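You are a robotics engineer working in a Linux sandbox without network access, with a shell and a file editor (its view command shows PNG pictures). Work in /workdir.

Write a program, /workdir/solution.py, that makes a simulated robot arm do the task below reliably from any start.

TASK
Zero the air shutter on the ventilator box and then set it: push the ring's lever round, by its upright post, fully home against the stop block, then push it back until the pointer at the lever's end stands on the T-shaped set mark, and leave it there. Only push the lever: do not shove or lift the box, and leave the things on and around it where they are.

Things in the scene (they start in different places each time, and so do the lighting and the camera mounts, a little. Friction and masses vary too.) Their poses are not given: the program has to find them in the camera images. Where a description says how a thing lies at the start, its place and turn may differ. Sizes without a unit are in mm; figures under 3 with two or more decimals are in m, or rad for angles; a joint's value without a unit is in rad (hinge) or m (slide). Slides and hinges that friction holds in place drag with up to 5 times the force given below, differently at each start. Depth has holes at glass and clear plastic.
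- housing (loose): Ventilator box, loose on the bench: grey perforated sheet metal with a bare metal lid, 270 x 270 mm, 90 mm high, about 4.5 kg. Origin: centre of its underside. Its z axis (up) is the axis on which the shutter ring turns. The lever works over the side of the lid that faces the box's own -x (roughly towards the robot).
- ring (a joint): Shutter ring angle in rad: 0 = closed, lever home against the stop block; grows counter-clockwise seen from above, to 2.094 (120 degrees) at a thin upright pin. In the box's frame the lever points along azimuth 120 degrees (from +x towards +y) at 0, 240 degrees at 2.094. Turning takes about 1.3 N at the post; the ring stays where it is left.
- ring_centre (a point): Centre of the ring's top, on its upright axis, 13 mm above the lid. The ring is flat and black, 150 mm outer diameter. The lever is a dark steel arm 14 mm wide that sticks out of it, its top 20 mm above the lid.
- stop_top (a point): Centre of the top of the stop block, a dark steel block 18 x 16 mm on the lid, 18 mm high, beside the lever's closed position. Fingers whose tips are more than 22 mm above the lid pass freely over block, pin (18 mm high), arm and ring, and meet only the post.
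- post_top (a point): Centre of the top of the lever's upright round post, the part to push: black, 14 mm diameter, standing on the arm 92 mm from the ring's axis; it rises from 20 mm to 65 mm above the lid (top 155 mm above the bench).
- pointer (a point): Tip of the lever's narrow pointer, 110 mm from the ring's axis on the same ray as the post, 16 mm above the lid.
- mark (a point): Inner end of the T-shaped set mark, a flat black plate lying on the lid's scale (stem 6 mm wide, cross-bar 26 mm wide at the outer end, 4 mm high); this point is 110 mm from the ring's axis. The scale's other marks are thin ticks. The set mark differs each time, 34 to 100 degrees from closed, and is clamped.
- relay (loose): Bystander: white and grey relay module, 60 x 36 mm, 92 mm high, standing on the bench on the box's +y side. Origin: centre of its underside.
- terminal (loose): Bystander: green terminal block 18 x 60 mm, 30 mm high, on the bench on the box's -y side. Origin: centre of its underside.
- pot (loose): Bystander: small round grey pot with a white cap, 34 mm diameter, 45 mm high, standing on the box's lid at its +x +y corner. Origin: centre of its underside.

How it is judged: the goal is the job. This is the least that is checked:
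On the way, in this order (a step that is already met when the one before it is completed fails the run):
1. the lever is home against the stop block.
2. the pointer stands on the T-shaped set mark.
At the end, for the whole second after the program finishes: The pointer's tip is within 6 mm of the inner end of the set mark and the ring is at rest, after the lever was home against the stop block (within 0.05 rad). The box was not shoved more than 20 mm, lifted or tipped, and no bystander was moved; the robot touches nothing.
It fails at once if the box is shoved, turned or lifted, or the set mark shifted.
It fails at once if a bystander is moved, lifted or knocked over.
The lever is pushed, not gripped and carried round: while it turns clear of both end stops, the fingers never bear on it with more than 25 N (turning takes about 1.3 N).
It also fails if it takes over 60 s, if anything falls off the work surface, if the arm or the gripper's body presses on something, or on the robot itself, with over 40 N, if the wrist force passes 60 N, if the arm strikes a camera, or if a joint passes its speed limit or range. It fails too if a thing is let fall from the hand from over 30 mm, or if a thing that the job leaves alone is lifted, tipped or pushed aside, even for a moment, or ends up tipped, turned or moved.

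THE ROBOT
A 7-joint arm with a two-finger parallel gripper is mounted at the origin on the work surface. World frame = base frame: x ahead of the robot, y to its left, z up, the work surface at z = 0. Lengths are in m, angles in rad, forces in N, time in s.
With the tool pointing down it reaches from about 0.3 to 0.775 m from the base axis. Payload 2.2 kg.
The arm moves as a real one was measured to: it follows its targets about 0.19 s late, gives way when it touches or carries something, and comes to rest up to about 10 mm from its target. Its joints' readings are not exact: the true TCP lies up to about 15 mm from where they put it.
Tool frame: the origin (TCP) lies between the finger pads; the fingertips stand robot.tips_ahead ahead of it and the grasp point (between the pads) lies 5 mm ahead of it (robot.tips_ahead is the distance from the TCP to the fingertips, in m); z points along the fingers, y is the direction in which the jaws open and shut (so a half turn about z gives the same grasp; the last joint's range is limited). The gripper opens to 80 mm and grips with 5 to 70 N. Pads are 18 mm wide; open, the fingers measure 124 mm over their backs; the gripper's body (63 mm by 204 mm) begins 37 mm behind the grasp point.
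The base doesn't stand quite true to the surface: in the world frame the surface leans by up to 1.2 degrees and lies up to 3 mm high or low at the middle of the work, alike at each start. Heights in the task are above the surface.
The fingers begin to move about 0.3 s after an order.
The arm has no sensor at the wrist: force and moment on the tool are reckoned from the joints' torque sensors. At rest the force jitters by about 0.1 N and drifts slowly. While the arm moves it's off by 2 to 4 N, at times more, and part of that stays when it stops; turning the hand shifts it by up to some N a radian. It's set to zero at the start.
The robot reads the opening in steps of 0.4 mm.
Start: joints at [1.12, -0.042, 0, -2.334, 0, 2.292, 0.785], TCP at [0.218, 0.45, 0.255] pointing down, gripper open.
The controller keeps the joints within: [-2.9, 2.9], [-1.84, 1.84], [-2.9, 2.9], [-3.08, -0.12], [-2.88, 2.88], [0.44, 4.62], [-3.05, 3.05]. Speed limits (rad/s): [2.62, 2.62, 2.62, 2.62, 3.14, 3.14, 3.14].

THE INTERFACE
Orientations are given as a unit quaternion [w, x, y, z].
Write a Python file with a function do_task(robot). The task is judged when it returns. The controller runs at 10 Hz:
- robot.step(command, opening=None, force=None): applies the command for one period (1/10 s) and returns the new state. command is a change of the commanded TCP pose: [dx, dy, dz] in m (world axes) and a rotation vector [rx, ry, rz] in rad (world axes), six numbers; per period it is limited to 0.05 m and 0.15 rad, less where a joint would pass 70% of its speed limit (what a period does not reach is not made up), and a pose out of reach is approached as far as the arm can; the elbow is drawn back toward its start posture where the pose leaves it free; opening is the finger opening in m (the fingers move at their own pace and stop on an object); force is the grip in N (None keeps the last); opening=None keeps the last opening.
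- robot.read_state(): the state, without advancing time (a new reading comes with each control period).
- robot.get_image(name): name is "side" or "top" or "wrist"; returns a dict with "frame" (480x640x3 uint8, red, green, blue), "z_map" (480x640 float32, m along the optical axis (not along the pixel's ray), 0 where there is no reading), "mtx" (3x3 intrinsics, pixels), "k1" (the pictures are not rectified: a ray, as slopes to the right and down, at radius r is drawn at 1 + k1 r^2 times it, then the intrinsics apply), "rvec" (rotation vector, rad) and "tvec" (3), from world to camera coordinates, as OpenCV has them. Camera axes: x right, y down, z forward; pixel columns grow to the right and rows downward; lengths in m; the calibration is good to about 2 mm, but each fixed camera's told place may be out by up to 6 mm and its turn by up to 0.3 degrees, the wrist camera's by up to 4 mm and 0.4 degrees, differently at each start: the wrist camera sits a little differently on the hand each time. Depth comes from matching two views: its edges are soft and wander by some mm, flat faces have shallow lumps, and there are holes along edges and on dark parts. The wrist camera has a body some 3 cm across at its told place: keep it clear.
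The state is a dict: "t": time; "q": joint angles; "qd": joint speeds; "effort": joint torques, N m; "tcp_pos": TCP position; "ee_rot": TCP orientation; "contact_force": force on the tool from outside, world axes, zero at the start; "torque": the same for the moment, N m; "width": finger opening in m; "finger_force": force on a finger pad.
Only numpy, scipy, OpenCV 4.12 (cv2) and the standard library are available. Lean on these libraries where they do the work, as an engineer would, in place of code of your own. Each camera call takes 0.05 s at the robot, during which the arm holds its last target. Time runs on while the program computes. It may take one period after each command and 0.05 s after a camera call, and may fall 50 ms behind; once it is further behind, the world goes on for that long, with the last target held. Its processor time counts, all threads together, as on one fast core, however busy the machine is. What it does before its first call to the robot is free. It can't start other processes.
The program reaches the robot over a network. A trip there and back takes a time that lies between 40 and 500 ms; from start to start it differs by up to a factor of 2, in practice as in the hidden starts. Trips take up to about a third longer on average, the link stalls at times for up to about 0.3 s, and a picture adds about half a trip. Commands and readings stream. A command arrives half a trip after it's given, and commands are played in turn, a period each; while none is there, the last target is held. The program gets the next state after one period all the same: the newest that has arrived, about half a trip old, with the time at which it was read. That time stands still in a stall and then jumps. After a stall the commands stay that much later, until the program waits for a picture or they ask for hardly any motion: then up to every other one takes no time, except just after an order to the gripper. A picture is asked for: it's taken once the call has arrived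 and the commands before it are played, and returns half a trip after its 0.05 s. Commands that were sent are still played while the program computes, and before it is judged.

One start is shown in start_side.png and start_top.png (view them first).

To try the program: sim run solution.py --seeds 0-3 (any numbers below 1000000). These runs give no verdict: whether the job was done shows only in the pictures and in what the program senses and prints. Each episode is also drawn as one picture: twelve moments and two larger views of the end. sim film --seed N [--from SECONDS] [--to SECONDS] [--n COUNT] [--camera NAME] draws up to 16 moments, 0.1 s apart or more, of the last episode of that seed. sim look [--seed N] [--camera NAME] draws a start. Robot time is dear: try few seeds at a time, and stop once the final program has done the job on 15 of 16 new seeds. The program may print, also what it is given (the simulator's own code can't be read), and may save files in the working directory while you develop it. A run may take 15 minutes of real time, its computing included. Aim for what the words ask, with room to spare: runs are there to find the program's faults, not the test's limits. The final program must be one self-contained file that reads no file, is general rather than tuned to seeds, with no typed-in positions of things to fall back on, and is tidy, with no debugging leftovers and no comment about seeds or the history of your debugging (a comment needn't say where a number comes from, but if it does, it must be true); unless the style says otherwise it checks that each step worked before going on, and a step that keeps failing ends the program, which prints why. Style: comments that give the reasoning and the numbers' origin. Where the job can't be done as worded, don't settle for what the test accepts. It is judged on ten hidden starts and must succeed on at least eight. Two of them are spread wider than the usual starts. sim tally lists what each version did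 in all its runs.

View /workdir/start_side.png

View /workdir/start_top.png

```bash
cd /workdir; ls -la; sim --help; sim run --help; sim look --help; sim film --help; python3 -c "import cv2,scipy,numpy;print(cv2.__version__,scipy.__version__,numpy.__version__)"; nproc
```

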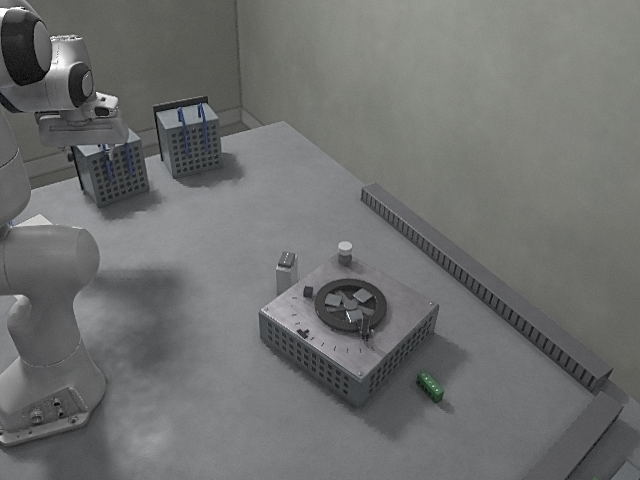

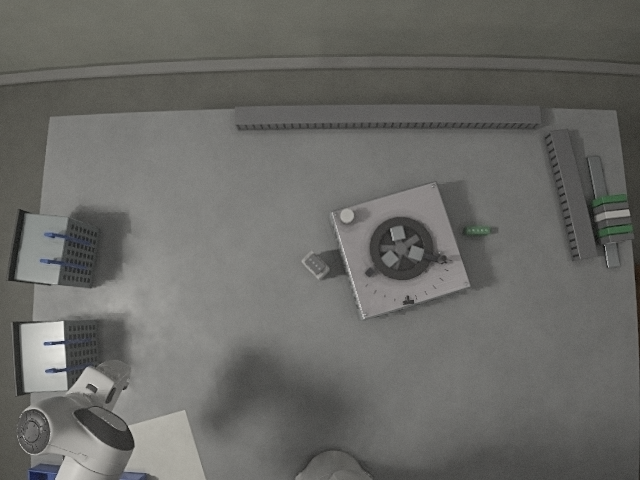

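```text
total 764
drwxr-xr-x  3 agent agent   4096 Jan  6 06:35 .
drwxr-xr-x 23 root  root    4096 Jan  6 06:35 ..
drwxr-xr-x  2 agent agent   4096 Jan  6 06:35 pics
-rw-r--r--  1 agent agent 390570 Jan  1  1970 start_side.png
-rw-r--r--  1 agent agent 376652 Jan  1  1970 start_top.png
usage: sim [-h] {run,look,film,tally} ...

positional arguments:
  {run,look,film,tally}

options:
  -h, --help            show this help message and exit
usage: sim run [-h] [--seeds SEEDS] [--film] program

positional arguments:
  program

options:
  -h, --help     show this help message and exit
  --seeds SEEDS
  --film
usage: sim look [-h] [--seed SEED] [--camera CAMERA]

options:
  -h, --help       show this help message and exit
  --seed SEED
  --camera CAMERA
usage: sim film [-h] [--seed SEED] [--from START] [--to STOP] [--n N]
                [--camera CAMERA]

options:
  -h, --help       show this help message and exit
  --seed SEED
  --from START
  --to STOP
  --n N
  --camera CAMERA
4.12.0 1.16.1 2.3.5
4
```

```bash
cd /workdir; python3 -c "
import cv2,numpy as np
a=cv2.imread('start_top.png')[170:330,300:500];b=cv2.imread('start_side.png')[240:400,250:450]
cv2.imwrite('z.png',np.hstack([cv2.resize(x,None,fx=4,fy=4,interpolation=cv2.INTER_CUBIC) for x in (a,b)]))"; sim look --seed 1; sim look --seed 1 --camera wrist; sim tally; ls pics
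```

View /workdir/z.png

```text
picture: /workdir/pics/look_1.png
picture: /workdir/pics/look_2.png
no runs yet
look_1.png
look_2.png
```

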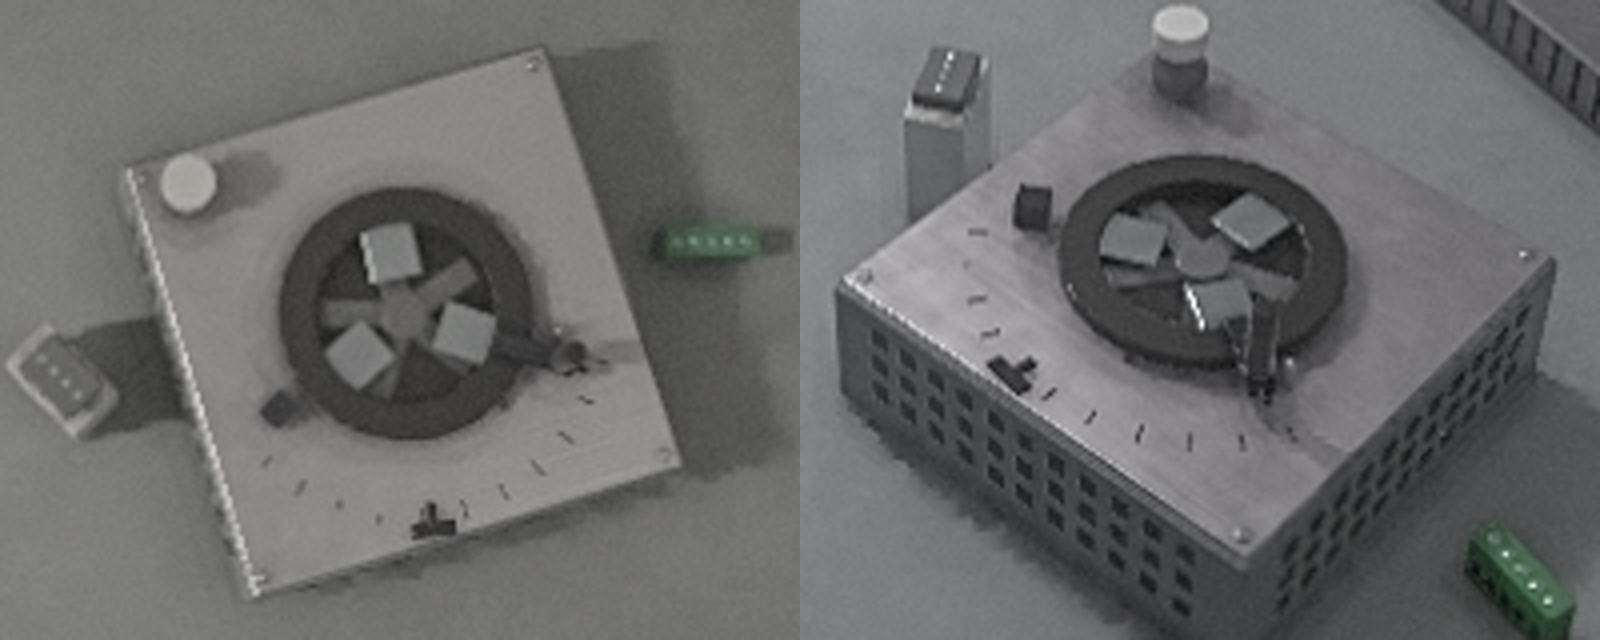

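View /workdir/pics/look_1.png

View /workdir/pics/look_2.png

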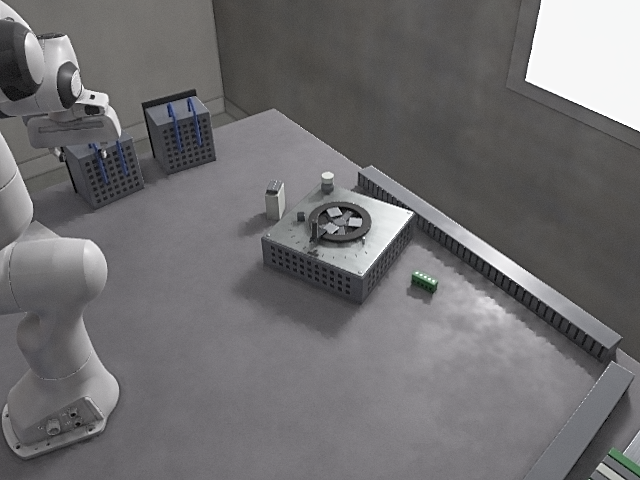

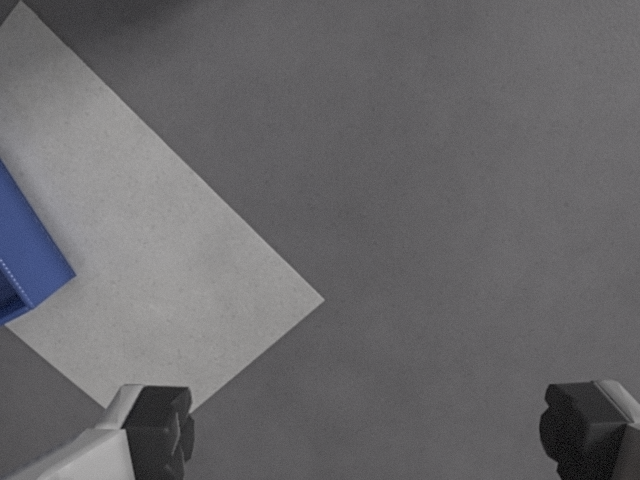

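```bash
cd /workdir; mkdir -p d; cat > probe.py <<'E'
import numpy as np, pickle, time, os
def do_task(robot):
    s=robot.read_state(); print(s, robot.tips_ahead, [a for a in dir(robot) if a[0]!='_'])
    D={'s':s}
    for n in ('top','side','wrist'):
        D[n]=robot.get_image(n); print(n,robot.read_state()['t'])
    k=len([f for f in os.listdir('/workdir/d') if f.startswith('p')])
    pickle.dump(D,open('/workdir/d/p%d_%d.pkl'%(k,time.time()*1000%100000),'wb'))
    for n in ('top','side','wrist'): print(n,{k:np.round(v,4).tolist() for k,v in D[n].items() if k not in('frame','z_map')})
E
sim run probe.py --seeds 0-5; ls d pics
```

```text
seed 0: ran (1.69 s)
  peaks (forces smoothed over 0.04 s; joint_speed as a share of its limit): {'wrist_N': 0.05, 'joint_speed': 0.0}
  printed:
    {'t': 0.0, 'q': array([ 1.11989347e+00, -4.29349377e-02, -5.81469706e-04, -2.33377849e+00,
           -2.63508974e-08,  2.29258586e+00,  7.85412547e-01]), 'qd': array([-0.0029427 , -0.00112257, -0.00245034, -0.00051452,  0.00122603,
            0.00477796,  0.00050647]), 'effort': array([  0.36390203, -26.21744574,   0.38922525,  20.67271518,
             0.46692601,   2.21652733,  -0.04587139]), 'tcp_pos': array([0.21828076, 0.45017329, 0.25560752]), 'ee_rot': array([-4.73060659e-04,  8.47441452e-01,  5.30888148e-01,  7.31620650e-04]), 'contact_force': array([0., 0., 0.]), 'torque': array([-0.00313207, -0.00202594, -0.00471114]), 'finger_force': 0.0, 'width': 0.080465} 0.0136 ['Unreachable', 'get_image', 'read_state', 'step', 'tips_ahead']
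    top 0.1083
    side 0.2417
    wrist 0.3667
    top {'mtx': [[498.3263, 0.0, 319.2639], [0.0, 498.3263, 232.9841], [0.0, 0.0, 1.0]], 'k1': -0.1435, 'rvec': [2.1496, -2.1622, 0.1805], 'tvec': [0.0055, 0.5895, 1.1687]}
    side {'mtx': [[568.8482, 0.0, 316.4404], [0.0, 568.8482, 236.1024], [0.0, 0.0, 1.0]], 'k1': -0.1013, 'rvec': [2.193, -0.6676, 0.3384], 'tvec': [-0.4785, 0.2903, 1.0765]}
    wrist {'mtx': [[486.8154, 0.0, 319.5905], [0.0, 486.8154, 245.2327], [0.0, 0.0, 1.0]], 'k1': -0.0853, 'rvec': [-2.7496, 0.6304, 0.1046], 'tvec': [0.0153, 0.4322, 0.4992]}
seed 1: ran (1.63 s)
  peaks (forces smoothed over 0.04 s; joint_speed as a share of its limit): {'wrist_N': 0.05, 'joint_speed': 0.0}
  printed:
    {'t': 0.0, 'q': array([ 1.11990141e+00, -4.29276607e-02, -5.92543349e-04, -2.33378639e+00,
            2.21672458e-06,  2.29260686e+00,  7.85396852e-01]), 'qd': array([-2.51630623e-03, -3.96872921e-05,  3.11275446e-03,  2.00798501e-03,
            1.59204701e-03,  2.56465816e-03,  1.34184242e-03]), 'effort': array([  0.36651024, -26.19803821,   0.39855517,  20.69581768,
             0.484214  ,   2.22398119,  -0.04617526]), 'tcp_pos': array([0.21828221, 0.45017327, 0.25560232]), 'ee_rot': array([-4.75512656e-04,  8.47438506e-01,  5.30892846e-01,  7.33519584e-04]), 'contact_force': array([0., 0., 0.]), 'torque': array([ 0.004649  , -0.01063669,  0.00314697]), 'finger_force': 0.0, 'width': 0.080465} 0.0136 ['Unreachable', 'get_image', 'read_state', 'step', 'tips_ahead']
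    top 0.0917
    side 0.2083
    wrist 0.3167
    top {'mtx': [[498.3263, 0.0, 319.2639], [0.0, 498.3263, 232.9841], [0.0, 0.0, 1.0]], 'k1': -0.1435, 'rvec': [2.1286, -2.1689, 0.1846], 'tvec': [0.0281, 0.5854, 1.1868]}
    side {'mtx': [[568.8482, 0.0, 316.4404], [0.0, 568.8482, 236.1024], [0.0, 0.0, 1.0]], 'k1': -0.1013, 'rvec': [2.1889, -0.7095, 0.3172], 'tvec': [-0.4594, 0.3134, 1.08]}
    wrist {'mtx': [[486.8154, 0.0, 319.5905], [0.0, 486.8154, 245.2327], [0.0, 0.0, 1.0]], 'k1': -0.0853, 'rvec': [-2.7496, 0.6304, 0.1046], 'tvec': [0.0153, 0.4322, 0.4992]}
seed 2: ran (1.63 s)
  peaks (forces smoothed over 0.04 s; joint_speed as a share of its limit): {'wrist_N': 0.05, 'joint_speed': 0.0}
  printed:
    {'t': 0.0, 'q': array([ 1.11991209e+00, -4.29273889e-02, -5.87436382e-04, -2.33377923e+00,
           -6.42227885e-06,  2.29261323e+00,  7.85402143e-01]), 'qd': array([ 0.00179082,  0.0011237 ,  0.00171194, -0.00264027,  0.00123209,
            0.00107685,  0.0004405 ]), 'effort': array([  0.36355191, -26.21585212,   0.36954906,  20.67250348,
             0.47224291,   2.21784449,  -0.06686372]), 'tcp_pos': array([0.21827767, 0.45018006, 0.25560584]), 'ee_rot': array([-4.76198195e-04,  8.47434201e-01,  5.30899708e-01,  7.40914829e-04]), 'contact_force': array([0., 0., 0.]), 'torque': array([ 0.00117083,  0.00610831, -0.00332682]), 'finger_force': 0.0, 'width': 0.080465} 0.0136 ['Unreachable', 'get_image', 'read_state', 'step', 'tips_ahead']
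    top 0.0917
    side 0.2083
    wrist 0.3167
    top {'mtx': [[498.3263, 0.0, 319.2639], [0.0, 498.3263, 232.9841], [0.0, 0.0, 1.0]], 'k1': -0.1435, 'rvec': [2.1835, -2.145, 0.211], 'tvec': [-0.0079, 0.5925, 1.1935]}
    side {'mtx': [[568.8482, 0.0, 316.4404], [0.0, 568.8482, 236.1024], [0.0, 0.0, 1.0]], 'k1': -0.1013, 'rvec': [2.2103, -0.6991, 0.3477], 'tvec': [-0.4827, 0.3057, 1.0879]}
    wrist {'mtx': [[486.8154, 0.0, 319.5905], [0.0, 486.8154, 245.2327], [0.0, 0.0, 1.0]], 'k1': -0.0853, 'rvec': [-2.7496, 0.6304, 0.1046], 'tvec': [0.0153, 0.4321, 0.4992]}
seed 3: ran (1.63 s)
  peaks (forces smoothed over 0.04 s; joint_speed as a share of its limit): {'wrist_N': 0.05, 'joint_speed': 0.0}
  printed:
    {'t': 0.0, 'q': array([ 1.11990439e+00, -4.29288177e-02, -5.95367242e-04, -2.33378013e+00,
            1.29037085e-05,  2.29260267e+00,  7.85404647e-01]), 'qd': array([ 2.68786559e-04,  1.69918421e-03, -6.10904721e-04, -1.96137085e-03,
           -1.80582001e-04, -1.42280873e-03,  6.02542683e-05]), 'effort': array([  0.38325562, -26.20756444,   0.37968153,  20.6547795 ,
             0.47173835,   2.22910912,  -0.04212483]), 'tcp_pos': array([0.21828195, 0.4501753 , 0.25560523]), 'ee_rot': array([-4.79827247e-04,  8.47442403e-01,  5.30886623e-01,  7.32724578e-04]), 'contact_force': array([0., 0., 0.]), 'torque': array([-0.00309411, -0.00430137, -0.00657754]), 'finger_force': 0.0, 'width': 0.080465} 0.0136 ['Unreachable', 'get_image', 'read_state', 'step', 'tips_ahead']
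    top 0.0917
    side 0.2083
    wrist 0.3167
    top {'mtx': [[498.3263, 0.0, 319.2639], [0.0, 498.3263, 232.9841], [0.0, 0.0, 1.0]], 'k1': -0.1435, 'rvec': [2.1907, -2.1388, 0.1406], 'tvec': [0.015, 0.5694, 1.2097]}
    side {'mtx': [[568.8482, 0.0, 316.4404], [0.0, 568.8482, 236.1024], [0.0, 0.0, 1.0]], 'k1': -0.1013, 'rvec': [2.1914, -0.6882, 0.3535], 'tvec': [-0.4651, 0.2971, 1.0632]}
    wrist {'mtx': [[486.8154, 0.0, 319.5905], [0.0, 486.8154, 245.2327], [0.0, 0.0, 1.0]], 'k1': -0.0853, 'rvec': [-2.7496, 0.6304, 0.1046], 'tvec': [0.0153, 0.4322, 0.4992]}
seed 4: ran (1.64 s)
  peaks (forces smoothed over 0.04 s; joint_speed as a share of its limit): {'wrist_N': 0.05, 'joint_speed': 0.0}
  printed:
    {'t': 0.0, 'q': array([ 1.11990328e+00, -4.29273264e-02, -5.89678625e-04, -2.33377376e+00,
            3.87309596e-06,  2.29260213e+00,  7.85387416e-01]), 'qd': array([-8.69894536e-04, -1.20980902e-03, -1.37412130e-03,  1.73162625e-04,
            9.37738515e-04, -2.32738294e-04,  5.26940734e-05]), 'effort': array([  0.37051664, -26.23155874,   0.37258938,  20.6760626 ,
             0.46290962,   2.24339413,  -0.07156519]), 'tcp_pos': array([0.2182817 , 0.45017798, 0.25560719]), 'ee_rot': array([-4.77995007e-04,  8.47435032e-01,  5.30898385e-01,  7.36430031e-04]), 'contact_force': array([0., 0., 0.]), 'torque': array([ 0.01221724, -0.00877493,  0.01311992]), 'finger_force': 0.0, 'width': 0.080465} 0.0136 ['Unreachable', 'get_image', 'read_state', 'step', 'tips_ahead']
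    top 0.1
    side 0.2083
    wrist 0.325
    top {'mtx': [[498.3263, 0.0, 319.2639], [0.0, 498.3263, 232.9841], [0.0, 0.0, 1.0]], 'k1': -0.1435, 'rvec': [2.1553, -2.1288, 0.1727], 'tvec': [0.0151, 0.5901, 1.1885]}
    side {'mtx': [[568.8482, 0.0, 316.4404], [0.0, 568.8482, 236.1024], [0.0, 0.0, 1.0]], 'k1': -0.1013, 'rvec': [2.2194, -0.6373, 0.3069], 'tvec': [-0.4688, 0.2811, 1.1173]}
    wrist {'mtx': [[486.8154, 0.0, 319.5905], [0.0, 486.8154, 245.2327], [0.0, 0.0, 1.0]], 'k1': -0.0853, 'rvec': [-2.7496, 0.6304, 0.1046], 'tvec': [0.0153, 0.4322, 0.4992]}
seed 5: ran (1.66 s)
  peaks (forces smoothed over 0.04 s; joint_speed as a share of its limit): {'wrist_N': 0.05, 'joint_speed': 0.0}
  printed:
    {'t': 0.0, 'q': array([ 1.11990499e+00, -4.29357460e-02, -5.91743310e-04, -2.33379224e+00,
            5.38150809e-06,  2.29259216e+00,  7.85385011e-01]), 'qd': array([-0.00145703, -0.00249967,  0.00085121, -0.00055998,  0.00110469,
           -0.00332622, -0.00163788]), 'effort': array([  0.37861148, -26.2362725 ,   0.3903767 ,  20.64584632,
             0.45940748,   2.21302466,  -0.03795147]), 'tcp_pos': array([0.21827791, 0.45017012, 0.25560255]), 'ee_rot': array([-4.73195909e-04,  8.47434758e-01,  5.30898839e-01,  7.27616372e-04]), 'contact_force': array([0., 0., 0.]), 'torque': array([-0.0010325 ,  0.00276367,  0.00443019]), 'finger_force': 0.0, 'width': 0.080465} 0.0136 ['Unreachable', 'get_image', 'read_state', 'step', 'tips_ahead']
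    top 0.1
    side 0.2083
    wrist 0.3333
    top {'mtx': [[498.3263, 0.0, 319.2639], [0.0, 498.3263, 232.9841], [0.0, 0.0, 1.0]], 'k1': -0.1435, 'rvec': [2.1504, -2.18, 0.1935], 'tvec': [0.0126, 0.5784, 1.1846]}
    side {'mtx': [[568.8482, 0.0, 316.4404], [0.0, 568.8482, 236.1024], [0.0, 0.0, 1.0]], 'k1': -0.1013, 'rvec': [2.1716, -0.7136, 0.326], 'tvec': [-0.4525, 0.3288, 1.0851]}
    wrist {'mtx': [[486.8154, 0.0, 319.5905], [0.0, 486.8154, 245.2327], [0.0, 0.0, 1.0]], 'k1': -0.0853, 'rvec': [-2.7496, 0.6304, 0.1046], 'tvec': [0.0153, 0.4321, 0.4992]}
6 run
d:
p0_55569.pkl
p1_56416.pkl
p2_56464.pkl
p3_56721.pkl
p4_58794.pkl
p5_59510.pkl

pics:
look_1.png
look_2.png
```

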